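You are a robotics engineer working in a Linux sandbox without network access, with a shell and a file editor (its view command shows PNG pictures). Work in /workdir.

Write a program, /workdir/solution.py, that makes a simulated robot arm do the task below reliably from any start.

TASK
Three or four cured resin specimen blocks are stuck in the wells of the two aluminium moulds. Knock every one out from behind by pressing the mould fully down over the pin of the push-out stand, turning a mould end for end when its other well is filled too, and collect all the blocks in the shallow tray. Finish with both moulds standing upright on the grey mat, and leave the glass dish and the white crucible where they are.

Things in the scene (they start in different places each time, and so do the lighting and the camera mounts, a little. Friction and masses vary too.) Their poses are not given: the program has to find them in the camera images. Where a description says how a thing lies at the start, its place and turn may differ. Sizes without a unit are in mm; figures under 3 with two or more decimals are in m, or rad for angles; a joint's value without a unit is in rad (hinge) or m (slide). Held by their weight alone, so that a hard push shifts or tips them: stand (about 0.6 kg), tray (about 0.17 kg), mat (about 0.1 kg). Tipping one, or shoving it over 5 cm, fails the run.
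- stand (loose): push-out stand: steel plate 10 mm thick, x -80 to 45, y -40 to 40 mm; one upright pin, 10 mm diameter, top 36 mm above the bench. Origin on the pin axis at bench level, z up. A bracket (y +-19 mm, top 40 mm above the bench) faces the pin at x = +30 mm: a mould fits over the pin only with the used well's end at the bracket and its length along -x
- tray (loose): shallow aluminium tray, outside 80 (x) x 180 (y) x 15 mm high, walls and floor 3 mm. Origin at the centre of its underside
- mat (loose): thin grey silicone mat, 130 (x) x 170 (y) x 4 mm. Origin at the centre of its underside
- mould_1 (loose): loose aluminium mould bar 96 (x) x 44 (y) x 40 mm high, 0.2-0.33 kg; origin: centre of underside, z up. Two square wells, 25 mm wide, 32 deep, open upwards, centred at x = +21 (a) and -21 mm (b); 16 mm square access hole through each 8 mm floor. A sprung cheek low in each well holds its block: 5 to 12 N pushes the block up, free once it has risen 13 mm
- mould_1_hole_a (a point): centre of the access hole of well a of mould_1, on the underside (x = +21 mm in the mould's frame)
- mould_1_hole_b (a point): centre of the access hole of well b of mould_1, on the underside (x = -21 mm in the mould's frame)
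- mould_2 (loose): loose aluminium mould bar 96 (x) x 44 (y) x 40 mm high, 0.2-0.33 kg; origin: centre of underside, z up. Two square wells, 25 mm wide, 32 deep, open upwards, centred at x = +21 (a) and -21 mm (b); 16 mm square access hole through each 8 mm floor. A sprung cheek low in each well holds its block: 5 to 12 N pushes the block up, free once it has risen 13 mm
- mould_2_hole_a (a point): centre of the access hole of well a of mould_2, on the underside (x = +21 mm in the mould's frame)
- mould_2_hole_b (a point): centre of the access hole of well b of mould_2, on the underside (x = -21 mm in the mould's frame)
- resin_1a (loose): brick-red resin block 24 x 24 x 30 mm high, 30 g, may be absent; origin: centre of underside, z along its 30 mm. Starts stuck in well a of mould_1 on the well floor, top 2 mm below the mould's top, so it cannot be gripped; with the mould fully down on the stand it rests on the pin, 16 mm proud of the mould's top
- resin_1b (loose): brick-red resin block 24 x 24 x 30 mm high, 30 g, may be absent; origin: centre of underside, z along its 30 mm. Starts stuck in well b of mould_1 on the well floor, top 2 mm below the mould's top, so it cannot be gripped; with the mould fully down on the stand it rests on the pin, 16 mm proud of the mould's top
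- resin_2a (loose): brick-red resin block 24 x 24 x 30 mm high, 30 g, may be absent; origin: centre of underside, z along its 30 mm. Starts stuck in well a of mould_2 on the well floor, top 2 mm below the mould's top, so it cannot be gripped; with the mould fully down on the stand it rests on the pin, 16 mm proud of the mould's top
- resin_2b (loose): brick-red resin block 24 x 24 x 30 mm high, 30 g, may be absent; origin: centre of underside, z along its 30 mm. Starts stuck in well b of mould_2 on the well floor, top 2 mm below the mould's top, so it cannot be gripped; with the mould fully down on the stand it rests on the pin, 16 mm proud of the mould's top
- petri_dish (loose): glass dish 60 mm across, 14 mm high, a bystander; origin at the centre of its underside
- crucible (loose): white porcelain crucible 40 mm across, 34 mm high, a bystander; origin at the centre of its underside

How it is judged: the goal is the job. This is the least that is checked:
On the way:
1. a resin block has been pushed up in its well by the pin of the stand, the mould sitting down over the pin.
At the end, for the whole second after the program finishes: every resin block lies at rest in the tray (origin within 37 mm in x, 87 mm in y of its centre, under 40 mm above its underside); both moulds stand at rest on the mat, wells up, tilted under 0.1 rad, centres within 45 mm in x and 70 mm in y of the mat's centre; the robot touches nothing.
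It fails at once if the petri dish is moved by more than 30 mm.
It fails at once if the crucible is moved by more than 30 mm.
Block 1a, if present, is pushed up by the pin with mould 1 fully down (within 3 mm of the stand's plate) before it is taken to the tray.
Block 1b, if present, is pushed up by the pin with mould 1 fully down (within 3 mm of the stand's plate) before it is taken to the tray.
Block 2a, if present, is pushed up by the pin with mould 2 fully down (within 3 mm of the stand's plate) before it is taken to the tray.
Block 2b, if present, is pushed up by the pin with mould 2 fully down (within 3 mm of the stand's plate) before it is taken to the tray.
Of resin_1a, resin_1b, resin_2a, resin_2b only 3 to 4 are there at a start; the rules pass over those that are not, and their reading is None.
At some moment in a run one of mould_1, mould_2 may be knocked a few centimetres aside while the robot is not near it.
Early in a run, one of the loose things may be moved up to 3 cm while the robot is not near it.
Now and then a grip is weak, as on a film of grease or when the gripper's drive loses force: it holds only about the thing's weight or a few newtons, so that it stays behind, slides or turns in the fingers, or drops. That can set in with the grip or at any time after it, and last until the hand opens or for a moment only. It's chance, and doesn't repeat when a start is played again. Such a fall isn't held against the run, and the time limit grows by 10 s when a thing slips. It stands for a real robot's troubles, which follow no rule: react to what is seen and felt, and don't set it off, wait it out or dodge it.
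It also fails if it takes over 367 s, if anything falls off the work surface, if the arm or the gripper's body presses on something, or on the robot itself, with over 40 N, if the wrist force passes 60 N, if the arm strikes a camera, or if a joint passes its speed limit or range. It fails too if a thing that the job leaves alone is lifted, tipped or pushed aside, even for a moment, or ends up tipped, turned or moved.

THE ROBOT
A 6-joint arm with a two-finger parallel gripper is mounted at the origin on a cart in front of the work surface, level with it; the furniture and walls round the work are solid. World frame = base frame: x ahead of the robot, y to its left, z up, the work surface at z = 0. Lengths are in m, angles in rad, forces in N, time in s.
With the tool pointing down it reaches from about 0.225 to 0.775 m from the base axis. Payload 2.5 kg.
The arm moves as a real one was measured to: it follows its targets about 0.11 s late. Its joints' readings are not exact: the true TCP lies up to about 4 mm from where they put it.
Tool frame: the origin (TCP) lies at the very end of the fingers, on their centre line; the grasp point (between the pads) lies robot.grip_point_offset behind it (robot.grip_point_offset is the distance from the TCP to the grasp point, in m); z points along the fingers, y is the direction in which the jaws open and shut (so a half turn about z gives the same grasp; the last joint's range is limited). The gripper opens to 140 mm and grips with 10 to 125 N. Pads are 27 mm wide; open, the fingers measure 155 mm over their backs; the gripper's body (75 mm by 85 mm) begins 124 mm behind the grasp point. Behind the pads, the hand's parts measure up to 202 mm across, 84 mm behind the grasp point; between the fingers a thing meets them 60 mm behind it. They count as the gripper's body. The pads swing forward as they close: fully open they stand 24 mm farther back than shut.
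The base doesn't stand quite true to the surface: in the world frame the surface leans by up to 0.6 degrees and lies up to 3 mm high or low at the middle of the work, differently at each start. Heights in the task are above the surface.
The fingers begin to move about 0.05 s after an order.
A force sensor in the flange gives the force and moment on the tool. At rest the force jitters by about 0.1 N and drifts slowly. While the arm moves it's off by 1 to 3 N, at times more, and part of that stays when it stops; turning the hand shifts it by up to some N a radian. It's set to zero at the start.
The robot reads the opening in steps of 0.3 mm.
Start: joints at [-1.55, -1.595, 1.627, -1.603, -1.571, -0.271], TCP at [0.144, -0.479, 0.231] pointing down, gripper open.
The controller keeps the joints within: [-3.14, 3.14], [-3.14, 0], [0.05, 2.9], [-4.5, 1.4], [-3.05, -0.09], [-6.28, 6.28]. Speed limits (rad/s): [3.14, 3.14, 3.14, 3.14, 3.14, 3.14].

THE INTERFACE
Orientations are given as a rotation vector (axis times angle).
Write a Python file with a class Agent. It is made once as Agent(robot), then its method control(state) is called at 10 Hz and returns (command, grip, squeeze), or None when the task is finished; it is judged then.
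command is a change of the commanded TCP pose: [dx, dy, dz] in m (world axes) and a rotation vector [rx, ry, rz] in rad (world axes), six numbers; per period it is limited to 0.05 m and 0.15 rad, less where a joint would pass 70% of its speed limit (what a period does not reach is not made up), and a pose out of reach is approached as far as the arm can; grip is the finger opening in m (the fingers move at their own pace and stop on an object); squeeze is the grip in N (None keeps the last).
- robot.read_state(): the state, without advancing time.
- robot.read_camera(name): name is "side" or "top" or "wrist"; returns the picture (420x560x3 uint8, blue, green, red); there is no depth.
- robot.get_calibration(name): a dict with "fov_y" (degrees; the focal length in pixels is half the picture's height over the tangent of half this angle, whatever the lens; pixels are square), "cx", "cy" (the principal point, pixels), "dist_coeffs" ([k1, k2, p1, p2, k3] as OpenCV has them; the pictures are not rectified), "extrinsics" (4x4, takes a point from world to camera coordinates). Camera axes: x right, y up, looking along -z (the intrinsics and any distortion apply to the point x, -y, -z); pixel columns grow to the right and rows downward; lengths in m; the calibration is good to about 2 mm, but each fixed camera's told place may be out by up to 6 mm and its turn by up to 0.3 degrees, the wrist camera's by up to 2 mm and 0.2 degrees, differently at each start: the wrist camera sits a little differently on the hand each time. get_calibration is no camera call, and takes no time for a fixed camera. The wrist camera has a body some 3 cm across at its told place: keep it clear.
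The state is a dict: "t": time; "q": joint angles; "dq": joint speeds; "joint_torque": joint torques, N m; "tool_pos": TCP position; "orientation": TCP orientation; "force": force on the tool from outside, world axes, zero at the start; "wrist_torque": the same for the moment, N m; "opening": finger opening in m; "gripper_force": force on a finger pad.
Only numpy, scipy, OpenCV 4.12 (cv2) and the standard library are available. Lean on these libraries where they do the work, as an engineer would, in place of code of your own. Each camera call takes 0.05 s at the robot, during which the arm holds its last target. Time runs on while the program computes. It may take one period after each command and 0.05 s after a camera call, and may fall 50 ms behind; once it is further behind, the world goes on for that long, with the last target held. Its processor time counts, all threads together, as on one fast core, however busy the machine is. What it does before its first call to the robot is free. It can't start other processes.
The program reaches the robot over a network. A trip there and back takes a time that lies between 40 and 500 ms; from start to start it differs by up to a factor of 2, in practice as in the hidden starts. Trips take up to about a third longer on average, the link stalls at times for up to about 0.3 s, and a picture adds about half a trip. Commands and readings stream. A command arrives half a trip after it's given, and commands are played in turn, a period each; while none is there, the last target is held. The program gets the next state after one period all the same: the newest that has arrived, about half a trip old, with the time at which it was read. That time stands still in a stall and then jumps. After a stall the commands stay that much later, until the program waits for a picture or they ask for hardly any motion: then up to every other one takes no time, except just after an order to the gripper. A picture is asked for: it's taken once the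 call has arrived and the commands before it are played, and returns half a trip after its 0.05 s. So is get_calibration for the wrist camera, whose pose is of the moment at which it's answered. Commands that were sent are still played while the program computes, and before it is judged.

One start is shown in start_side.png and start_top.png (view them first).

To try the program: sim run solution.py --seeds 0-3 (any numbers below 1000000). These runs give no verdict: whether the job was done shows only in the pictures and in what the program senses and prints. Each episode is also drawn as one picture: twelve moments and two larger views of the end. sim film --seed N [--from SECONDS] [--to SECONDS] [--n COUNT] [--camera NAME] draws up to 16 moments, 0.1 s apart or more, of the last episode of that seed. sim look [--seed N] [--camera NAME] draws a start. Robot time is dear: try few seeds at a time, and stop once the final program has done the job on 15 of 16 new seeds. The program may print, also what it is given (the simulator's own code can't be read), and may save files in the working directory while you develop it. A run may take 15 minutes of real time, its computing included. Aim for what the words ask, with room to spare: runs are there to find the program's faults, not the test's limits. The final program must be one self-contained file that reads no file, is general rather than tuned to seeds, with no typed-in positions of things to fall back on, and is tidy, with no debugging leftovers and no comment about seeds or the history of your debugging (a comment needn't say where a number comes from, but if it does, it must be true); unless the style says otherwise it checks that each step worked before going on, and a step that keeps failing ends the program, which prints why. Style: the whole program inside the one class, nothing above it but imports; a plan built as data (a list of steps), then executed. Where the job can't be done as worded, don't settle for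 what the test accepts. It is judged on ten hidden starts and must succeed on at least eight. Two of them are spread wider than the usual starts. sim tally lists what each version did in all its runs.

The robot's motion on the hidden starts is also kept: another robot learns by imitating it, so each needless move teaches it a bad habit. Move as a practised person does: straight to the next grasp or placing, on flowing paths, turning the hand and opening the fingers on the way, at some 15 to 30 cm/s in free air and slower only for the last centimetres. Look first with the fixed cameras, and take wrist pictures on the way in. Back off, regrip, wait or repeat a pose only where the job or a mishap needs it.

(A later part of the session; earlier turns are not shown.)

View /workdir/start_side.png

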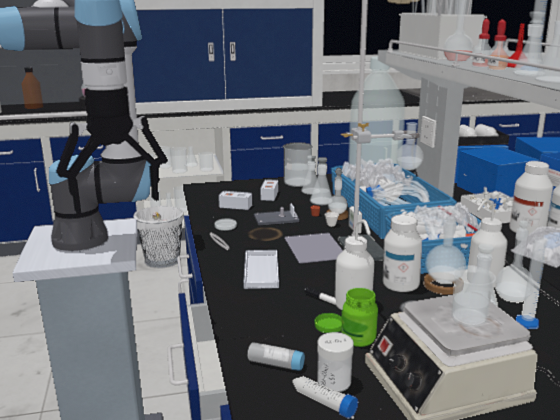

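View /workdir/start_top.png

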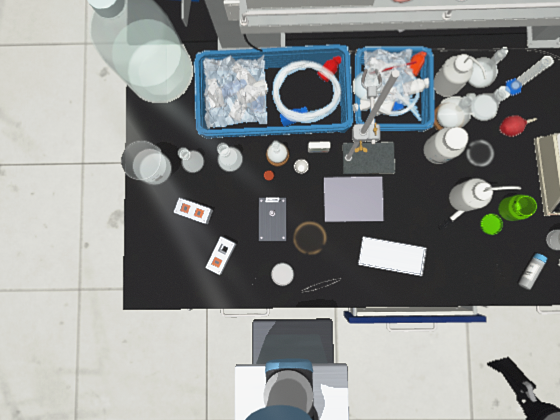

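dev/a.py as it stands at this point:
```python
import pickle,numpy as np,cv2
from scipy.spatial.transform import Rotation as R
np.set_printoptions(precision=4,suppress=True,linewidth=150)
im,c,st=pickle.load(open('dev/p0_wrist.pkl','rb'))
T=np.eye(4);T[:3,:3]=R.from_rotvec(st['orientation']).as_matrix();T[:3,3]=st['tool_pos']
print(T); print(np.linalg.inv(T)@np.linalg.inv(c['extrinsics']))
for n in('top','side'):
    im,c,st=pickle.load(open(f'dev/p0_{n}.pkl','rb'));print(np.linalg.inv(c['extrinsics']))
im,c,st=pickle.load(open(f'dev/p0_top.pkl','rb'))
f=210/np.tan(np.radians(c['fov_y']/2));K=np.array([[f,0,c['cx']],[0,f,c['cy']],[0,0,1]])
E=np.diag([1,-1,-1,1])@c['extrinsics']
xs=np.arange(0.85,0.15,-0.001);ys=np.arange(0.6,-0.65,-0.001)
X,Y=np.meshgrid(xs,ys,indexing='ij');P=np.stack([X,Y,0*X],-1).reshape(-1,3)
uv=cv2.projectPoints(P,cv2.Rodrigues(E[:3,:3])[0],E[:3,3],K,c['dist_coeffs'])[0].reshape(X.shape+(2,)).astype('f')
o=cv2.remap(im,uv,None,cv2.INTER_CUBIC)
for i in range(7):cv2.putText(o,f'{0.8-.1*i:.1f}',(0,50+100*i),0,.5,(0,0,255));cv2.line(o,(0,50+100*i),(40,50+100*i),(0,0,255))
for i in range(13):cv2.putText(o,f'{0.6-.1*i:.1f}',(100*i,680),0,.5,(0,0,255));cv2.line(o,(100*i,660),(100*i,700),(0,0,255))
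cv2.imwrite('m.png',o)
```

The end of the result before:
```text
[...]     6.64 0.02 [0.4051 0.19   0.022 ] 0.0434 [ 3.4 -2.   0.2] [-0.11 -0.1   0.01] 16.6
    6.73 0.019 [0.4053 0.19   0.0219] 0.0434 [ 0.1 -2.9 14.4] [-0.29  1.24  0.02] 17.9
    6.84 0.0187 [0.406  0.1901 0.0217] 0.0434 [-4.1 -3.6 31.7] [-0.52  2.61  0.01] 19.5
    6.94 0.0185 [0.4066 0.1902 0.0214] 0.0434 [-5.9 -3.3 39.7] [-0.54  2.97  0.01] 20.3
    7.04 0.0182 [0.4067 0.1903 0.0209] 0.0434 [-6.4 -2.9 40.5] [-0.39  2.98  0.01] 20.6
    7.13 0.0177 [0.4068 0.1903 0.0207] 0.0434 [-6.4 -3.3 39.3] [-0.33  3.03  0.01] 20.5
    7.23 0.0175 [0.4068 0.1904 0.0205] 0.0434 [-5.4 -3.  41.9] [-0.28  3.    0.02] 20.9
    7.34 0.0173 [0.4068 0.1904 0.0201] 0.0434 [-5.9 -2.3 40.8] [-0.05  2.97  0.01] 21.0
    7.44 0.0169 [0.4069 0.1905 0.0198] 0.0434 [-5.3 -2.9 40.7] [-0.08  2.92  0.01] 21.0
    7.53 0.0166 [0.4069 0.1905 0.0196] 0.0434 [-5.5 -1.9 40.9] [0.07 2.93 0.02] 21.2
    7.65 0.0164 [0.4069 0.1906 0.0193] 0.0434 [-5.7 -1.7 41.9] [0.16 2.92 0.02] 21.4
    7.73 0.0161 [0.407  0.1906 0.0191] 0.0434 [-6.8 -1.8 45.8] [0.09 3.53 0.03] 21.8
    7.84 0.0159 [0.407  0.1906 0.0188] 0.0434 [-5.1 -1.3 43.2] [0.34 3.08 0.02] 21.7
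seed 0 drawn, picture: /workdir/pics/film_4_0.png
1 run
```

```bash
cd /workdir; cat > solution.py <<'E'
import itertools
from collections import Counter
from types import SimpleNamespace

import cv2
import numpy as np
from scipy.optimize import least_squares
from scipy.spatial.transform import Rotation


class Agent:
    """Knocks the resin blocks out of two moulds on the push-out stand.

    The top camera finds the things and the wrist camera measures each on the way in, both by fitting the outline of
    its known box to the picture's edges. The job is a list of steps. A step that finds something amiss raises Mishap,
    and the list is built afresh from what is then known.

    Poses are 4x4 matrices. The hand frame lies at the TCP with z up along the fingers, y along the jaws' travel and x
    towards the wrist camera. A target for the hand is the vector (x, y, z, yaw, pitch, roll). Units: m, rad, N, s.
    """

    class Mishap(Exception):
        """A step did not work; the message says why."""

    # Opposite corners of each thing's box, in its own frame.
    BOX = {
        "mould": ((-0.048, -0.022, 0.0), (0.048, 0.022, 0.040)),
        "stand": ((-0.080, -0.040, 0.0), (0.045, 0.040, 0.010)),
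        "pin": ((-0.005, -0.005, 0.0), (0.005, 0.005, 0.036)),
        "bracket": ((0.030, -0.019, 0.0), (0.035, 0.019, 0.040)),
        "tray": ((-0.040, -0.090, 0.0), (0.040, 0.090, 0.015)),
        "mat": ((-0.065, -0.085, 0.0), (0.065, 0.085, 0.004)),
        "block": ((-0.012, -0.012, 0.0), (0.012, 0.012, 0.030)),
        "lying block": ((-0.015, -0.012, 0.0), (0.015, 0.012, 0.024)),
    }
    WELL_X, MOULD_TOP, PLATE_TOP, PIN_TOP, MAT_TOP, TRAY_FLOOR = 0.021, 0.040, 0.010, 0.036, 0.004, 0.003
    TRAY_SLOTS = ((0.012, -0.057), (-0.012, -0.019), (0.012, 0.019), (-0.012, 0.057))
    MAT_SLOT_Y = 0.043
    REACH = (0.225, 0.775)

    GRIP_HEIGHT = 0.017  # fingertips above a held mould's underside
    CARRY_HEIGHT = 0.060  # a carried thing's underside above the bench
    LOOK_HEIGHT = 0.088  # empty fingertips above the bench, for pictures
    MOULD_OPENING, BLOCK_OPENING = 0.064, 0.054
    CARRY_SQUEEZE = 40.0
    LIGHT_SQUEEZE = 15.0  # lets a jammed thing slide in the pads well before the wrist is overloaded
    SEAT_FORCE = 20.0  # well above what the tightest block takes

    PERIOD = 0.1
    FAST, NEAR, SLOW = 0.27, 0.13, 0.04
    TURN_RATE = 1.3
    YAW_LIMIT = 4.8  # keeps the last joint in its range anywhere over the bench
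    MAX_TRIES = 4

    def __init__(self, robot):
        self.robot = robot
        self.state = robot.read_state()
        hand = self.hand()
        self.target = self.target_of(hand, 0.0)
        self.start_yaw = self.target[3]
        self.last_move = np.zeros(6)
        self.opening, self.squeeze = self.state["opening"], self.CARRY_SQUEEZE
        self.calibration = {name: robot.get_calibration(name) for name in ("top", "wrist")}
        self.hand_to_camera = self.calibration["wrist"]["extrinsics"] @ hand
        self.jaw_offset = 0.0  # where the wrist camera sees the jaws' middle, along the hand's y
        self.stand = self.tray = self.mat = None
        self.moulds = []
        self.held = None  # the mould in the hand
        self.in_hand = None  # its pose in the hand frame
        self.block_hang = None  # how far the block in the hand reaches below the fingertips
        self.lost_block = None  # where a block left the hand
        self.stored = []  # the blocks' places in the tray's frame
        self.program = self.execute([("survey",)])

    def control(self, state):
        self.state = state
        return next(self.program, None)

    # ---------------------------------------------------------------- the plan

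    def make_plan(self):
        """The steps that remain, as (method, arguments...)."""
        if not self.moulds:
            return [("survey",)]
        plan = []
        if self.lost_block is not None:
            plan += [("fetch_block",), ("store_block",)]
        elif self.block_hang is not None:
            plan += [("store_block",)]
        for index, mould in sorted(enumerate(self.moulds), key=lambda item: item[1] is not self.held):
            grasp, press, park = ("grasp_mould", index), ("press_mould", index), ("park_mould", index)
            empty = [("take_block", index), ("store_block",)]
            steps = empty * (mould.raised is not None) + [grasp, press, *empty] * len(mould.stuck)
            steps += [grasp, park] * (not mould.parked)
            plan += steps[1:] if mould is self.held else steps
        return plan + [("inspect",)]

    def execute(self, plan):
        """Run the steps. One that returns True has changed what is left to do."""
        failures = Counter()
        while plan:
            step = plan.pop(0)
            try:
                replan = yield from getattr(self, step[0])(*step[1:])
            except self.Mishap as mishap:
                key = (step, len(self.stored))
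                failures[key] += 1
                print(f"{self.state['t']:.1f} s, {step[0]}: {mishap}")
                if failures[key] > self.MAX_TRIES:
                    print(f"Stopped: {step[0]} failed {failures[key]} times, last because {mishap}.")
                    return
                replan = True
            if replan:
                plan = self.make_plan()
        print(f"Done: {len(self.stored)} blocks in the tray, both moulds on the mat.")

    # ---------------------------------------------------------------- the steps

    def survey(self):
        """Find everything in the top camera's picture."""
        yield self.command(self.target)
        view = self.top_view()
        found = {}
        for kind, count in (("tray", 1), ("mat", 1), ("stand", 1), ("mould", 2)):
            found[kind] = self.find_on_bench(view, kind)[:count]
            if len(found[kind]) < count:
                raise self.Mishap(f"the top camera does not show the {kind}")
            for pose in found[kind]:
                self.hide_box(view, kind, pose, margin=-2)
        (self.tray,), (self.mat,), (stand,) = found["tray"], found["mat"], found["stand"]
        shine = [(x, y, 0.012) for x in (0.036, 0.040) for y in (-0.012, 0.0, 0.012)] + [(0, 0, self.PIN_TOP)]
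        self.stand = max((stand, stand @ self.frame((-0.035, 0, 0), np.pi)),
                         key=lambda pose: self.look_up(view, view.grey, pose, shine).mean())
        for pose in sorted(found["mould"], key=lambda pose: self.distance(pose, self.stand)):
            self.moulds.append(SimpleNamespace(pose=pose, stuck=self.filled_wells(view, pose), raised=None,
                                               parked=False, dropped=False))
        return True

    def grasp_mould(self, index):
        """Grip a mould across its width."""
        mould = self.moulds[index]
        yaw = self.grasp_yaw(mould)
        hover = self.above(mould.pose, self.LOOK_HEIGHT + 0.02 * mould.dropped, yaw)
        yield from self.travel(hover, self.MOULD_OPENING)
        view = yield from self.wrist_view()
        self.locate_mould(view, mould)
        stuck = self.filled_wells(view, mould.pose)
        changed = len(stuck) != len(mould.stuck)
        mould.stuck = stuck
        grasp, opening = self.choose_grasp(mould, self.grasp_yaw(mould))
        self.opening = opening
        entry = self.target_of(grasp @ self.frame((0, 0, 0.048)), yaw)
        if mould.dropped:
            yield from self.move((entry, self.NEAR), (self.target_of(grasp @ self.frame((0, 0, 0.028)), yaw), self.NEAR))
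            yield from self.feel_towards(self.target_of(grasp, yaw), 8.0)
        else:
            yield from self.move((entry, self.NEAR), (self.target_of(grasp, yaw), self.NEAR))
        width = yield from self.close(self.CARRY_SQUEEZE)
        if not 0.041 < width < 0.046:
            mould.dropped = True
            yield from self.release(self.MOULD_OPENING)
            raise self.Mishap(f"the jaws shut to {width * 1000:.0f} mm, not on a mould's width")
        seen = np.linalg.inv(self.hand()) @ mould.pose
        half_turns = np.round(self.yaw_of(seen) / np.pi)
        self.in_hand = self.frame((seen[0, 3], self.jaw_offset, seen[2, 3]), half_turns * np.pi)
        self.held, mould.dropped = mould, False
        return changed

    def press_mould(self, index):
        """Bring a filled well over the pin, press the mould down on the plate and let go."""
        mould = self.moulds[index]
        well = min(mould.stuck, key=lambda well: self.press_cost(mould, well, self.target[3], self.in_hand))
        on_pin = lambda height: self.stand @ self.frame((-self.WELL_X, 0, height), 0.0 if well > 0 else np.pi)
        yield from self.travel(self.carrying(on_pin(self.CARRY_HEIGHT)))
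        yield from self.locate_stand(lambda: self.carrying(on_pin(self.CARRY_HEIGHT)))
        unloaded = self.state["force"][2]
        seat = self.carrying(on_pin(self.PLATE_TOP))
        self.squeeze = self.LIGHT_SQUEEZE
        pressed = lambda: self.state["force"][2] - unloaded > self.SEAT_FORCE
        yield from self.move((self.carrying(on_pin(0.049)), self.NEAR), (self.raised(seat, 0.002), self.SLOW), until=pressed)
        firm = yield from self.feel_towards(self.raised(seat, -0.008), self.SEAT_FORCE, unloaded)
        hand = self.hand()
        short = hand[2, 3] - seat[2]
        self.note("seat", short, firm)
        if firm and short > self.PIN_TOP - self.PLATE_TOP - 0.012:
            self.squeeze = self.CARRY_SQUEEZE
            raise self.Mishap("the mould jammed before it was down over the pin")
        mould.pose = hand @ self.in_hand
        yield from self.release(self.BLOCK_OPENING, ease=0.001)
        if not firm or short > 0.005:
            mould.dropped = True
            raise self.Mishap("the mould slid in the fingers")
        mould.pose = self.level(mould.pose)
        mould.stuck.remove(well)
        mould.raised = well

    def take_block(self, index):
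        """Grip the block that stands proud of the mould on the pin."""
        mould = self.moulds[index]
        grasp = lambda: self.above(mould.pose @ self.frame((mould.raised * self.WELL_X, 0, 0)), self.MOULD_TOP + 0.003,
                                   self.nearest_yaw(self.yaw_of(mould.pose), np.pi), self.jaw_offset)
        self.opening = self.BLOCK_OPENING
        if self.target[2] < grasp()[2]:
            yield from self.move((grasp(), self.NEAR))
        else:
            yield from self.move((self.raised(grasp(), 0.035), self.FAST), (grasp(), self.NEAR))
        view = yield from self.wrist_view()
        seen = self.fit([view], "mould", mould.pose, (0.003, 0.002, 0.001, 0.03, 0.005, 0.005))
        self.note("take", seen.support, np.linalg.inv(mould.pose) @ seen.pose)
        width = (yield from self.close(self.LIGHT_SQUEEZE)) if seen.support > 0.5 else 0.0
        if not 0.020 < width < 0.028:
            mould.stuck.append(mould.raised)
            mould.raised, mould.dropped = None, True
            yield from self.release(self.MOULD_OPENING)
            raise self.Mishap("no block stands proud of a seated mould")
        mould.raised = None
        self.block_hang = 0.017

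    def store_block(self):
        """Set the block in the hand down in a free place in the tray."""
        if self.block_hang is None:
            return
        room = lambda slot: min([0.036] + [np.hypot(*np.subtract(slot, taken)) for taken in self.stored])
        slot = max(self.TRAY_SLOTS, key=room)
        yaw = self.nearest_yaw(self.yaw_of(self.tray), np.pi)
        over = lambda height: self.above(self.tray @ self.frame((*slot, 0)), height + self.block_hang,
                                         self.nearest_yaw(self.yaw_of(self.tray), np.pi, yaw))
        yield from self.travel(over(self.CARRY_HEIGHT), clear=self.stand[2, 3] + 0.072 + self.block_hang)
        view = yield from self.wrist_view()
        self.tray = self.locate(view, "tray", self.tray)
        yield from self.move((over(0.045), self.NEAR), (over(0.014), self.NEAR), (over(self.TRAY_FLOOR + 0.002), self.SLOW))
        yield from self.settle()
        self.note("store", self.state["force"], self.state["gripper_force"])
        yield from self.release(self.state["opening"] + 0.012)
        self.stored.append(slot)

    def park_mould(self, index):
        """Stand the empty mould on the mat, beside the other."""
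        mould = self.moulds[index]
        yield from self.travel(self.carrying(self.mat_place(mould, self.CARRY_HEIGHT + self.MAT_TOP)))
        view = yield from self.wrist_view()
        self.measure_held(view)
        self.mat = self.locate(view, "mat", self.mat)
        for other in self.moulds:
            if other.parked:
                self.locate_mould(view, other, required=False)
        unloaded = self.state["force"][2]
        place = self.carrying(self.mat_place(mould, self.MAT_TOP))
        self.squeeze = self.LIGHT_SQUEEZE
        yield from self.move((self.raised(place, 0.048), self.NEAR), (self.raised(place, 0.014), self.NEAR),
                             (self.raised(place, 0.002), self.SLOW))
        firm = yield from self.feel_towards(self.raised(place, -0.006), 5.0, unloaded)
        self.note("park", self.hand()[2, 3] - place[2], firm)
        mould.pose = self.level(self.hand() @ self.in_hand)
        yield from self.release(0.056, ease=0.0005)
        mould.parked = True

    def inspect(self):
        """Lift the hand clear and check that both moulds stand well on the mat."""
        middle = np.mean([mould.pose[:3, 3] for mould in self.moulds], axis=0)
        clear = self.raised(self.target, 0.045)
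        yield from self.move((clear, self.NEAR), (self.raised(clear, 0.05), self.FAST))
        view = yield from self.wrist_view()
        for mould in self.moulds:
            self.locate_mould(view, mould)
            self.hide_box(view, "mould", mould.pose)
        self.mat = self.locate(view, "mat", self.mat)
        for mould in self.moulds:
            on_mat = np.linalg.inv(self.mat) @ mould.pose
            self.note("final", on_mat)
            mould.parked = abs(on_mat[0, 3]) < 0.032 and abs(on_mat[1, 3]) < 0.062 and not mould.dropped
        if not all(mould.parked for mould in self.moulds):
            raise self.Mishap("a mould is out of place on the mat")

    def note(self, *items):
        pass

    # ---------------------------------------------------------------- choices

    def nearest_yaw(self, yaw, period=2 * np.pi, reference=None):
        """The yaw, give or take whole periods, that the hand turns to most easily."""
        reference = self.target[3] if reference is None else reference
        options = [option for option in yaw + period * np.arange(-8, 9) if abs(option) < self.YAW_LIMIT]
        return min(options, key=lambda option: abs(option - reference) + 0.1 * abs(option - self.start_yaw))

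    def mat_yaw(self):
        """Along the mat's x with the camera on the robot's side, away from the tall things behind the mat."""
        outwards = self.mat[:2, 0] @ self.mat[:2, 3] > 0
        return self.yaw_of(self.mat) + np.pi * outwards

    def press_cost(self, mould, well, yaw, in_hand):
        """How much turning lies between this hand yaw and the mat, if this well is pressed first."""
        press = self.nearest_yaw(self.yaw_of(self.stand) + np.pi * (well * in_hand[0, 0] < 0), reference=yaw)
        last = press + np.pi * (len(mould.stuck) - 1)
        return abs(press - yaw) + abs((last - self.mat_yaw() + np.pi) % (2 * np.pi) - np.pi)

    def grasp_yaw(self, mould):
        """The way round to grip a mould that saves most turning."""
        def cost(yaw):
            in_hand = self.frame(yaw=self.yaw_of(mould.pose) - yaw)
            if not mould.stuck:
                return abs(yaw - self.target[3]) + 3 * abs(self.nearest_yaw(self.mat_yaw(), reference=yaw) - yaw)
            return 1.1 * abs(yaw - self.target[3]) + min(self.press_cost(mould, well, yaw, in_hand) for well in mould.stuck)

        along = self.yaw_of(mould.pose)
        return min((self.nearest_yaw(along), self.nearest_yaw(along + np.pi)), key=cost)

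    def choose_grasp(self, mould, yaw):
        """The hand pose and opening for a mould: at its middle, unless something is in the fingers' way."""
        half_turns = np.round((yaw - self.yaw_of(mould.pose)) / np.pi)
        centred = mould.pose @ self.frame((0, 0, self.GRIP_HEIGHT), half_turns * np.pi)
        obstacles = self.obstacles(mould)
        options = [(centred @ self.frame((shift, -self.jaw_offset, 0)), opening)
                   for shift in (0, 0.012, -0.012, 0.026, -0.026) for opening in (self.MOULD_OPENING, 0.054)]
        return max(options, key=lambda option: min(self.finger_room(*option, obstacles), 0.004))

    def mat_place(self, mould, height):
        """The pose for the held mould over the mat: the far half first, and always with room for the fingers."""
        far = -np.sign(self.apply(np.linalg.inv(self.mat), self.stand[:3, 3])[1])
        others = [other for other in self.moulds if other is not mould and self.distance(other.pose, self.mat) < 0.13]
        side = -np.sign(self.apply(np.linalg.inv(self.mat), others[0].pose[:3, 3])[1]) if others else far
        turn = self.mat_yaw() - self.yaw_of(self.mat) + np.pi * (self.in_hand[0, 0] < 0)
        places = [self.mat @ self.frame((0, side * y, height), turn) for y in np.arange(self.MAT_SLOT_Y, 0.085, 0.004)]
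        if not others:
            return places[0]
        points = self.surface("mould", others[0].pose)
        return max(places, key=lambda place: min(np.abs(self.apply(np.linalg.inv(place), points)[:, 1]).min(), 0.046))

    def surface(self, kind, pose):
        """Points spread through a thing's box."""
        axes = [np.linspace(low, high, int((high - low) / 0.006) + 2) for low, high in zip(*self.BOX[kind])]
        return self.apply(pose, np.stack(np.meshgrid(*axes), -1).reshape(-1, 3))

    def obstacles(self, skip=None):
        things = [(kind, self.stand) for kind in ("stand", "pin", "bracket")] + [("tray", self.tray)]
        things += [("mould", mould.pose) for mould in self.moulds if mould is not skip]
        return np.concatenate([self.surface(*thing) for thing in things])

    def finger_room(self, hand, opening, obstacles):
        """The least distance from the open fingers to the obstacle points; negative inside a finger."""
        x, y, z = self.apply(np.linalg.inv(hand), obstacles).T
        outside = np.abs(y) - (opening / 2 + 0.008 + 0.3 * np.maximum(z, 0))
        return np.max([np.abs(x) - 0.0135, outside, -z], axis=0).min()

    # ---------------------------------------------------------------- motion

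    def command(self, target):
        """The command that takes the hand from the last target to this one."""
        turn = Rotation.from_euler("ZYX", target[3:]) * Rotation.from_euler("ZYX", self.target[3:]).inv()
        self.last_move = target - self.target
        self.target = np.array(target)
        return [*self.last_move[:3], *turn.as_rotvec()], self.opening, self.squeeze

    def move(self, *legs, until=None):
        """Follow straight legs, each (target, speed), with the corners and ends smoothed."""
        points, times = [self.target], [0.0]
        for target, speed in legs:
            change = target - points[-1]
            swing = np.arctan2(target[1], target[0]) - np.arctan2(points[-1][1], points[-1][0])
            turn = max(np.linalg.norm(change[3:]), 0.8 * abs(change[3] - swing), 2 * np.linalg.norm(change[4:]))
            times.append(times[-1] + max(np.linalg.norm(change[:3]) / speed, turn / self.TURN_RATE, 0.01))
            points.append(target)
        lags = np.linspace(0, 0.4, 21)
        window = np.hanning(21) / np.hanning(21).sum()
        for tick in range(1, int(np.ceil((times[-1] + lags[-2]) / self.PERIOD)) + 1):
            yield from self.check_hold()
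            if until and until():
                return
            yield self.command(np.array([window @ np.interp(tick * self.PERIOD - lags, times, axis) for axis in np.transpose(points)]))

    def travel(self, goal, opening=None, clear=None):
        """Rise clear of the things on the bench and cross to the goal, turning and setting the jaws on the way."""
        clear = goal[2] if clear is None and self.held else self.stand[2, 3] + 0.07 if clear is None else clear
        legs = [(goal, self.FAST)]
        if self.target[2] < clear - 0.003:
            legs.insert(0, (self.raised(self.target, clear - self.target[2]), self.NEAR))
        start = self.target.copy()

        def set_jaws():
            if opening and np.linalg.norm(self.target[:3] - start[:3]) > 0.04:
                self.opening = opening

        yield from self.move(*legs, until=set_jaws)
        self.opening = opening or self.opening

    def feel_towards(self, goal, force, unloaded=None):
        """Creep to the goal until the hand is pushed up by this force; returns whether it was.

        The target never leads the measured position by more than 2 mm, which bounds the force however late the
        readings are.
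        """
        unloaded = self.state["force"][2] if unloaded is None else unloaded
        start = self.target.copy()
        length = max(np.linalg.norm(goal[:3] - start[:3]), 1e-6)
        direction = (goal - start) / length
        sent = 0.0
        for _ in range(150):
            yield from self.check_hold()
            if self.state["force"][2] - unloaded > force:
                return True
            reached = (self.state["tool_pos"] - start[:3]) @ direction[:3]
            if reached > length - 0.0006:
                break
            sent = np.clip(reached + 0.0022, sent, min(sent + 0.0012, length))
            yield self.command(start + sent * direction)
        return False

    def settle(self):
        """Wait for the readings to show that the hand has arrived."""
        for _ in range(15):
            yield from self.check_hold()
            if np.linalg.norm(self.state["tool_pos"] - self.target[:3]) < 0.003:
                return
            yield self.command(self.target)

    def close(self, squeeze):
        """Shut the jaws; returns the width at which they stop."""
        start, self.opening, self.squeeze = self.opening, 0.0, squeeze
        for _ in range(30):
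            before = self.state
            yield self.command(self.target)
            width = self.state["opening"]
            still = self.state["t"] > before["t"] + 0.04 and abs(width - before["opening"]) < 0.0005
            if width < start - 0.003 and (still or self.state["gripper_force"] > 0.8 * squeeze):
                break
        return self.state["opening"]

    def release(self, opening, ease=0.0):
        """Open the jaws, easing off any push first."""
        self.held = self.block_hang = None
        if ease:
            yield self.command(self.raised(self.target, np.clip(self.state["tool_pos"][2] - self.target[2], ease, 0.02)))
        self.opening = opening
        for _ in range(2):
            yield self.command(self.target)

    def check_hold(self):
        """If what was in the hand is gone, note where, brake and raise Mishap."""
        mould = self.held
        if self.state["opening"] > (0.036 if mould else 0.016 if self.block_hang is not None else -1):
            return
        if mould:
            mould.pose = self.level(self.hand() @ self.in_hand)
            mould.pose[2, 3], mould.dropped = self.stand[2, 3], True
        else:
            self.lost_block = self.hand()
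        self.held = self.block_hang = None
        for share in (0.6, 0.4):
            yield self.command(self.target + share * self.last_move * [1, 1, self.last_move[2] > 0, 1, 1, 1])
        raise self.Mishap(f"the {'mould' if mould else 'block'} slipped out of the fingers")

    # ---------------------------------------------------------------- finding things

    def top_view(self):
        return self.make_view("top", self.robot.read_camera("top"), self.calibration["top"]["extrinsics"])

    def wrist_view(self):
        """A wrist picture taken at rest, with the hand's own parts masked."""
        for _ in range(5):
            yield self.command(self.target)
            picture = self.robot.read_camera("wrist")
            self.state = self.robot.read_state()
            if np.abs(self.state["dq"]).max() < 0.02:
                break
        hand = self.hand()
        actual = self.target_of(hand, self.target[3])
        if np.linalg.norm(actual[:3] - self.target[:3]) > 0.002 or np.linalg.norm(actual[3:] - self.target[3:]) > 0.01:
            self.target = actual
        yield from self.check_hold()
        view = self.make_view("wrist", picture, self.hand_to_camera @ np.linalg.inv(hand))
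        view.hand = hand
        self.hide_hand(view, hand, self.state["opening"])
        return view

    def find_on_bench(self, view, kind):
        """Poses of the things of this kind within the arm's reach, best first."""
        near, far = self.REACH
        guesses = self.search(view, kind, self.frame(((near + far) / 2, 0, 0)), ((far - near) / 2, 0.8 * far),
                              np.radians(np.arange(-90, 90, 5)), count=4, step=0.003)
        fits = [self.fit([view], kind, guess, (0.005, 0.005, 0.003, 0.1, 1e-4, 1e-4), (3, 2)) for guess in guesses]
        poses = []
        for fit in sorted(fits, key=lambda fit: -fit.support):
            if fit.support > 0.65 and all(self.distance(fit.pose, pose) > 0.04 for pose in poses):
                poses.append(fit.pose)
        return poses

    def candidates(self, view, kind, guess, half, turn):
        """Fits of a level thing in a wrist picture, within half and turn of the guess."""
        guesses = self.search(view, kind, guess, (half, half), np.radians(np.arange(-turn, turn + 1, 4)), count=2)
        return [self.fit([view], kind, pose, (0.005, 0.005, 0.004, 0.1, 0.004, 0.004)) for pose in [guess] + guesses]

    def locate(self, view, kind, guess):
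        """The tray's or the mat's pose from a wrist picture."""
        best = max(self.candidates(view, kind, guess, 0.05, 24), key=lambda fit: fit.support)
        self.note(kind, best.support, best.spread, best.pose)
        if best.support < 0.5:
            raise self.Mishap(f"the wrist camera does not show the {kind}")
        return self.level(best.pose)

    def locate_mould(self, view, mould, required=True):
        """Update a mould's pose from a wrist picture."""
        others = [other.pose for other in self.moulds if other is not mould and other is not self.held]
        fits = [fit for fit in self.candidates(view, "mould", mould.pose, 0.06, 60)
                if all(self.distance(fit.pose, pose) > 0.035 for pose in others)]
        best = max(fits, key=lambda fit: fit.support, default=None)
        self.note("mould", best.support, best.spread, best.bias, best.pose)
        if best and best.support > 0.55:
            mould.pose = self.level(best.pose)
        elif required:
            raise self.Mishap("the wrist camera does not show the mould")

    def locate_stand(self, hover):
        """Measure the held mould and the stand in one picture, so that the camera's own error cancels."""
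        for _ in range(3):
            view = yield from self.wrist_view()
            self.measure_held(view)
            best = max(self.candidates(view, "stand", self.stand, 0.045, 24), key=lambda fit: fit.support)
            self.note("stand", best.support, best.spread, best.bias, best.pose)
            if best.support > 0.5:
                shift = self.distance(best.pose, self.stand)
                self.stand = self.level(best.pose)
                if best.support > 0.7 and best.spread < 0.0005 and shift < 0.02:
                    return
                yield from self.move((hover(), self.NEAR))
            else:
                yield from self.move((self.target_of(self.hand() @ self.frame((-0.035, 0, 0.01)), self.target[3]), self.NEAR))
        raise self.Mishap("the wrist camera does not show the stand clearly")

    def measure_held(self, view):
        """Update the held mould's pose in the hand, and mask it in the view."""
        best = self.fit([view], "mould", view.hand @ self.in_hand, (0.003, 0.002, 0.002, 0.01, 0.01, 0.003))
        self.note("held", best.support, best.crease, best.bias, np.linalg.inv(view.hand) @ best.pose)
        if best.support < 0.7:
            pads = self.frame((0, 0, 0.012))
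            for drop, pitch in itertools.product((0, 0.007, 0.014), np.radians((0, 8, -8, 18, -18, 30, -30))):
                guess = view.hand @ pads @ self.frame((0, 0, -drop), pitch=pitch) @ np.linalg.inv(pads) @ self.in_hand
                fit = self.fit([view], "mould", guess, (0.006, 0.001, 0.006, 0.01, 0.1, 0.003), (8, 4, 2))
                if fit.support + 0.2 * fit.crease > best.support + 0.2 * best.crease + 0.03:
                    best = fit
            self.note("held again", best.support, best.crease, best.bias, np.linalg.inv(view.hand) @ best.pose)
        if best.support < 0.55:
            raise self.Mishap("the wrist camera does not show how the mould lies in the hand")
        self.in_hand = np.linalg.inv(view.hand) @ best.pose
        self.jaw_offset = self.in_hand[1, 3]
        self.hide_box(view, "mould", best.pose)

    def filled_wells(self, view, pose):
        """The wells, +1 or -1 along the mould's x, in which resin shows."""
        grid = np.array([(x, y, self.MOULD_TOP) for x in np.linspace(-0.009, 0.009, 7) for y in np.linspace(-0.009, 0.009, 7)])
        return [well for well in (1, -1)
                if (self.look_up(view, view.red, pose, grid + (well * self.WELL_X, 0, 0)) > 55).mean() > 0.3]

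    # ---------------------------------------------------------------- pictures

    def make_view(self, name, picture, extrinsics):
        """A rectified picture with its projection; free marks the pixels that nothing known hides."""
        calibration = self.calibration[name]
        focal = picture.shape[0] / 2 / np.tan(np.radians(calibration["fov_y"]) / 2)
        lens = np.array([[focal, 0, calibration["cx"]], [0, focal, calibration["cy"]], [0, 0, 1]])
        colour = cv2.undistort(picture, lens, np.asarray(calibration["dist_coeffs"], float)).astype(np.float32)
        blue, green, red = cv2.split(colour)
        free = np.zeros(picture.shape[:2], np.uint8)
        free[4:-4, 4:-4] = 1
        return SimpleNamespace(colour=colour, grey=(blue + green + red) / 3, free=free,
                               red=255 * np.maximum(red - blue, 0) / (red + 20),
                               matrix=lens @ (np.diag([1, -1, -1, 1]) @ extrinsics)[:3],
                               eye=np.linalg.inv(extrinsics)[:3, 3])

    @staticmethod
    def project(view, points):
        rays = np.asarray(points) @ view.matrix[:, :3].T + view.matrix[:, 3]
        return rays[..., :2] / np.maximum(rays[..., 2:], 1e-3)

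    @staticmethod
    def sample(image, pixels):
        """The image at a 2-D array of pixel positions."""
        return cv2.remap(image, pixels.astype(np.float32), None, cv2.INTER_LINEAR)

    def look_up(self, view, image, pose, points):
        """The image where these points of a thing appear."""
        return self.sample(image, self.project(view, self.apply(pose, points))[None])[0]

    def hide(self, view, points, margin=2):
        """Mask the points' convex hull, grown by margin pixels (shrunk if negative)."""
        hull = cv2.convexHull(np.rint(self.project(view, points)).astype(np.int32))
        cover = cv2.fillConvexPoly(np.zeros_like(view.free), hull, 1)
        cv2.polylines(cover, [hull], True, int(margin > 0), 2 * abs(margin))
        view.free[cover > 0] = 0

    def hide_box(self, view, kind, pose, margin=2):
        self.hide(view, self.apply(pose, list(itertools.product(*zip(*self.BOX[kind])))), margin)

    def hide_hand(self, view, hand, opening):
        gap, tip = opening / 2, self.pad_setback(opening)
        sections = [(0.0135, gap, gap + 0.008, tip), (0.0135, gap, gap + 0.020, tip + 0.038),
                    (0.0135, gap, gap + 0.032, tip + 0.050), (0.016, 0.012, 0.062, 0.140)]
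        for side, pair in itertools.product((1, -1), zip(sections, sections[1:])):
            self.hide(view, self.apply(hand, [(x, side * y, z) for half, *span, z in pair for x in (half, -half) for y in span]))
        self.hide(view, self.apply(hand, list(itertools.product((-0.018, 0.018), (-0.045, 0.045), (0.143, 0.170)))))

    def edges(self, view, kind, pose, spacing):
        """The box's visible edges, each as (points in its own frame, inward normal in the picture, is on the outline)."""
        ends = np.array(self.BOX[kind])
        eye = self.apply(np.linalg.inv(pose), view.eye)
        facing = np.array([eye < ends[0], eye > ends[1]], int)
        centre = self.project(view, self.apply(pose, ends.mean(0)))
        found = []
        for along, i, j in itertools.product(range(3), (0, 1), (0, 1)):
            u, v = (along + 1) % 3, (along + 2) % 3
            faces = facing[i, u] + facing[j, v]
            if not faces:
                continue
            line = ends.copy()
            line[:, u], line[:, v] = ends[i, u], ends[j, v]
            a, b = self.project(view, self.apply(pose, line))
            length = np.linalg.norm(b - a)
            count = int((length - 3) / spacing)
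            if count > 0:
                normal = np.array([a[1] - b[1], b[0] - a[0]]) / length
                share = (1.5 + (length - 3) * (np.arange(count) + 0.5) / count) / length
                found.append((line[0] + share[:, None] * (line[1] - line[0]),
                              normal * np.copysign(1, normal @ (centre - a)), faces == 1, a))
        depth = lambda points: min(((self.project(view, self.apply(pose, points[len(points) // 2])) - start) @ normal
                                    for _, normal, outer, start in found if outer), default=0)
        return [(points, normal, outer) for points, normal, outer, _ in found
                if outer or kind == "mould" and depth(points) > 4]

    def search(self, view, kind, guess, half, turns, count=1, step=0.002):
        """The best matches of the box's outline, slid within +-half of the guess and turned by each of turns."""
        middle = self.apply(guess, np.mean(self.BOX[kind], axis=0))
        margin = int(np.linalg.norm(np.ptp(self.BOX[kind], axis=0)) / 2 / step) + 12
        cols, rows = 2 * np.rint(np.divide(half, step)).astype(int) + 1
        origin = middle - step * np.array([cols // 2 + margin, rows // 2 + margin, 0])
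        to_picture = view.matrix @ np.array([[step, 0, origin[0]], [0, step, origin[1]], [0, 0, origin[2]], [0, 0, 1]])
        plan = SimpleNamespace(matrix=np.linalg.inv(to_picture) @ view.matrix, eye=view.eye)
        warp = lambda image: cv2.warpPerspective(image, to_picture, (cols + 2 * margin, rows + 2 * margin),
                                                 flags=cv2.INTER_LINEAR | cv2.WARP_INVERSE_MAP)
        level = cv2.GaussianBlur(warp(np.log(view.red + 60 if "block" in kind else view.grey + 10)), (0, 0), 0.9)
        gx, gy = (cv2.Sobel(level, cv2.CV_32F, *order) for order in ((1, 0), (0, 1)))
        hidden = cv2.erode(warp(view.free), None) == 0
        best, best_turn = np.zeros((rows, cols), np.float32), np.zeros((rows, cols))
        placed = lambda place, turn: self.frame(place, turn) @ self.frame(-middle) @ guess
        for turn in turns:
            pose = placed(middle, turn)
            total, samples = np.zeros_like(best), 0
            for points, (nx, ny), outer in self.edges(plan, kind, pose, 4):
                if outer:
                    match = np.clip(gx * float(nx) + gy * float(ny) - 1.5 * np.abs(gx * float(ny) - gy * float(nx)), 0, 1)
                    match[hidden] = 0.3
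                    offsets = self.project(plan, self.apply(pose, points)) - self.project(plan, middle)
                    for col, row in np.clip(np.rint(offsets).astype(int) + margin, 0, 2 * margin):
                        total += match[row:row + rows, col:col + cols]
                    samples += len(points)
            total /= samples
            best_turn[total > best] = turn
            best = np.maximum(best, total)
        found = []
        for _ in range(count):
            col, row = cv2.minMaxLoc(best)[3]
            found.append(placed(origin + step * np.array([col + margin, row + margin, 0]), best_turn[row, col]))
            cv2.circle(best, (col, row), int(min(half) / 6 / step), 0, -1)
        return found

    def match_edges(self, view, kind, pose, reach):
        """Points on the box's unhidden edges, each with the picture's edge within reach pixels across it, if any."""
        edges = self.edges(view, kind, pose, 2) or [(np.zeros((1, 3)), np.zeros(2), True)]
        points = np.concatenate([edge[0] for edge in edges])
        normals, outer = (np.repeat([edge[k] for edge in edges], [len(edge[0]) for edge in edges], axis=0) for k in (1, 2))
        pixels = self.project(view, self.apply(pose, points))
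        free = self.sample(view.free, pixels[None])[0] > 0
        offsets = np.arange(-reach - 1.5, reach + 1.6, 0.25)
        profile = self.sample(view.red if "block" in kind else view.grey, pixels[:, None] + offsets[:, None] * normals[:, None])
        rise, offsets = profile[:, 8:] - profile[:, :-8], offsets[4:-4]
        rise[~outer] = np.abs(rise[~outer])
        contrast = rise / (profile[:, 8:] + profile[:, :-8] + 20)
        peak = (rise >= np.roll(rise, 1, 1)) & (rise >= np.roll(rise, -1, 1)) & (np.abs(offsets) <= reach)
        peak &= contrast > np.where(outer, 0.05, 0.02)[:, None]
        merit = peak * np.minimum(contrast, 0.3) * np.exp(-0.5 * (offsets / reach) ** 2)
        around = np.clip(merit.argmax(1)[:, None] + np.arange(-4, 5), 0, len(offsets) - 1)
        weight = np.take_along_axis(rise, around, 1)
        weight = np.maximum(weight - 0.6 * weight[:, 4:5], 1e-6)
        targets = pixels + normals * np.average(offsets[around], axis=1, weights=weight)[:, None]
        return SimpleNamespace(view=view, points=points[free], normals=normals[free], outer=outer[free],
                               targets=targets[free], found=peak.any(1)[free])

    def fit(self, views, kind, guess, slack, reaches=(5, 3, 2)):
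        """Fit the box to the pictures' edges. slack: the guess's likely error in its own x, y, z, yaw, pitch and roll.

        Returns the pose, the shares of its unhidden outline (support) and inner edges (crease) that lie on edges in
        the pictures, and how uncertain its place is (spread). Glare makes a bright thing's outline look wider; that
        margin is fitted along with the pose.
        """
        middle = self.frame(np.mean(self.BOX[kind], axis=0))
        before, after = guess @ middle, np.linalg.inv(middle)
        moved = lambda x: before @ self.frame(x[:3] * slack[:3], *(x[3:6] * slack[3:])) @ after
        glare = lambda x: 0.4 + 0.15 * x[6] if kind == "mould" else 0.0

        def errors(x):
            pose = moved(x)
            return np.concatenate([((self.project(m.view, self.apply(pose, m.points)) - m.targets) * m.normals).sum(1)
                                   - glare(x) * m.outer for m in matches])

        x = np.zeros(7)
        for reach in reaches:
            matches = [self.match_edges(view, kind, moved(x), reach) for view in views]
            found, outer = (np.concatenate([getattr(m, name) for m in matches]) for name in ("found", "outer"))
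            if (found & outer).sum() < 12:
                return SimpleNamespace(pose=guess, support=0.0, crease=0.0, spread=1.0, bias=0)
            damped = lambda e: e / (1 + (5 * e / reach) ** 2) ** 0.4
            result = least_squares(lambda x: np.concatenate([damped(errors(x)[found]), x]), x, method="lm",
                                   max_nfev=64, xtol=1e-3, ftol=1e-3)
            x = result.x
        on_edge = found & (np.abs(errors(x)) < 0.8)
        variance = np.diag(np.linalg.inv(result.jac.T @ result.jac))
        return SimpleNamespace(pose=moved(x), support=on_edge[outer].mean(), bias=glare(x),
                               crease=on_edge[~outer].sum() / max((~outer).sum(), 1),
                               spread=(np.sqrt(variance[:2]) * slack[:2]).max())

    # ---------------------------------------------------------------- geometry

    @staticmethod
    def frame(xyz=(0, 0, 0), yaw=0.0, pitch=0.0, roll=0.0):
        pose = np.eye(4)
        pose[:3, :3] = Rotation.from_euler("ZYX", [yaw, pitch, roll]).as_matrix()
        pose[:3, 3] = xyz
        return pose

    @staticmethod
    def apply(pose, points):
        return np.asarray(points, float) @ pose[:3, :3].T + pose[:3, 3]

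    @staticmethod
    def yaw_of(pose):
        return np.arctan2(pose[1, 0], pose[0, 0])

    @staticmethod
    def distance(pose, other):
        return np.linalg.norm(pose[:2, 3] - other[:2, 3])

    @staticmethod
    def raised(target, height):
        return target + [0, 0, height, 0, 0, 0]

    @staticmethod
    def pad_setback(opening):
        """How far behind the TCP the fingertips stand at this opening."""
        return 0.1 * (1 - np.sqrt(1 - (opening / 0.2 - 0.05) ** 2))

    def level(self, pose):
        return self.frame(pose[:3, 3], self.yaw_of(pose))

    def hand(self):
        """The hand's pose as last read."""
        pose = self.frame(self.state["tool_pos"])
        pose[:3, :3] = Rotation.from_rotvec(self.state["orientation"]).as_matrix() @ np.diag([1, -1, -1])
        return pose

    @staticmethod
    def target_of(pose, near_yaw):
        """The target for a hand pose, with its yaw within half a turn of near_yaw."""
        yaw, pitch, roll = Rotation.from_matrix(pose[:3, :3]).as_euler("ZYX")
        return np.array([*pose[:3, 3], near_yaw + (yaw - near_yaw + np.pi) % (2 * np.pi) - np.pi, pitch, roll])

    def above(self, pose, height, yaw, jaw_offset=0.0):
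        """The target for the upright hand at a height over a pose."""
        hand = self.frame(pose[:3, 3] + (0, 0, height), yaw) @ self.frame((0, -jaw_offset, 0))
        return self.target_of(hand, yaw)

    def carrying(self, pose):
        """The target that brings the held mould to a pose."""
        hand = pose @ np.linalg.inv(self.in_hand)
        return self.target_of(hand, self.nearest_yaw(self.yaw_of(hand)))
E
cat > dev/wrap.py <<'E'

import pickle, time, os
np.set_printoptions(precision=1, suppress=True, linewidth=200)
_Base = Agent
class Agent(_Base):
    def __init__(s, robot):
        s.tag = None; s.k = 0; s.tr=[]
        super().__init__(robot)
        s.tag = '%05d' % (int(s.calibration['top']['cx']*1e4) % 100000)
        os.makedirs(f'/workdir/dev/r{s.tag}', exist_ok=True); print('tag', s.tag)
    def note(s, *it):
        out=[]
        for i in it:
            if isinstance(i, np.ndarray) and i.shape==(4,4): out.append(str(i[:3,3]*1000)+str(Rotation.from_matrix(i[:3,:3]).as_euler('ZYX',degrees=True)))
            elif isinstance(i,(float,np.floating)): out.append('%.3g'%i)
            else: out.append(str(i))
        print('  %.1f #%d'%(s.state['t'],s.k), *out)
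    def make_view(s, name, picture, extrinsics):
        s.k += 1
        pickle.dump(dict(name=name,picture=picture,ext=extrinsics,cal=s.calibration,state=s.state,stand=s.stand,tray=s.tray,mat=s.mat,moulds=s.moulds,in_hand=s.in_hand,held=s.held is not None), open(f'/workdir/dev/r{s.tag}/{s.k:03d}.pkl','wb'))
        return super().make_view(name, picture, extrinsics)
    def control(s, st):
        c = super().control(st)
        s.tr.append([st['t'],*st['tool_pos'],*s.target,st['opening'],st['gripper_force'],*st['force'],s.squeeze,s.opening])
        if c is None or len(s.tr)%100==0: np.save(f'/workdir/dev/r{s.tag}/trace.npy', np.array(s.tr))
        return c
E
cat solution.py dev/wrap.py > dev/run.py; sim run dev/run.py --seeds 1
```

```text
seed 1: ran (30.12 s, 0.97 s of it while the program computed)
  peaks (forces smoothed over 0.04 s; joint_speed as a share of its limit): {'wrist_N': 8.15, 'joint_speed': 0.34}
  printed:
    tag 35499
      5.0 #2 mould 1 0.000267 0.384 [593.5 199.7  -3.2][43.8 -0.   0. ]
      10.1 #3 held 0.523 1 0.425 [  0.4   1.7 -14.2][179.7  -0.3   0. ]
      10.1 #3 held again 0.765 0.103 0.366 [ -9.8  -0.4 -28. ][179.3  -4.4   0.1]
      10.1 #3 stand 1 0.000232 0 [ 410.5 -336.2    4. ][88.1  0.   0. ]
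      14.0 #3 seat -0.00762 False
    14.3 s, press_mould: the mould slid in the fingers
      15.8 #4 mould 0.5 0.000809 0.404 [ 398.3 -303.9    6.4][88.4 -0.   0. ]
    15.8 s, grasp_mould: the wrist camera does not show the mould
      16.7 #5 mould 0.545 0.000976 0.354 [ 397.5 -309.7    1.5][88.3 -0.   0. ]
    16.7 s, grasp_mould: the wrist camera does not show the mould
      17.6 #6 mould 0.554 0.000959 0.357 [ 397.5 -309.8    1.8][88.3 -0.   0. ]
    26.1 s, grasp_mould: the jaws shut to 0 mm, not on a mould's width
      27.7 #7 mould 0.507 0.000584 0.399 [ 423.5 -366.5    1.6][88.2 -0.  -0. ]
    27.7 s, grasp_mould: the wrist camera does not show the mould
      28.6 #8 mould 0.507 0.000584 0.399 [ 423.5 -366.5    1.6][88.2 -0.  -0. ]
    28.6 s, grasp_mould: the wrist camera does not show the mould
    Stopped: grasp_mould failed 5 times, last because the wrist camera does not show the mould.
seed 1 drawn, picture: /workdir/pics/film_5_1.png
1 run
```

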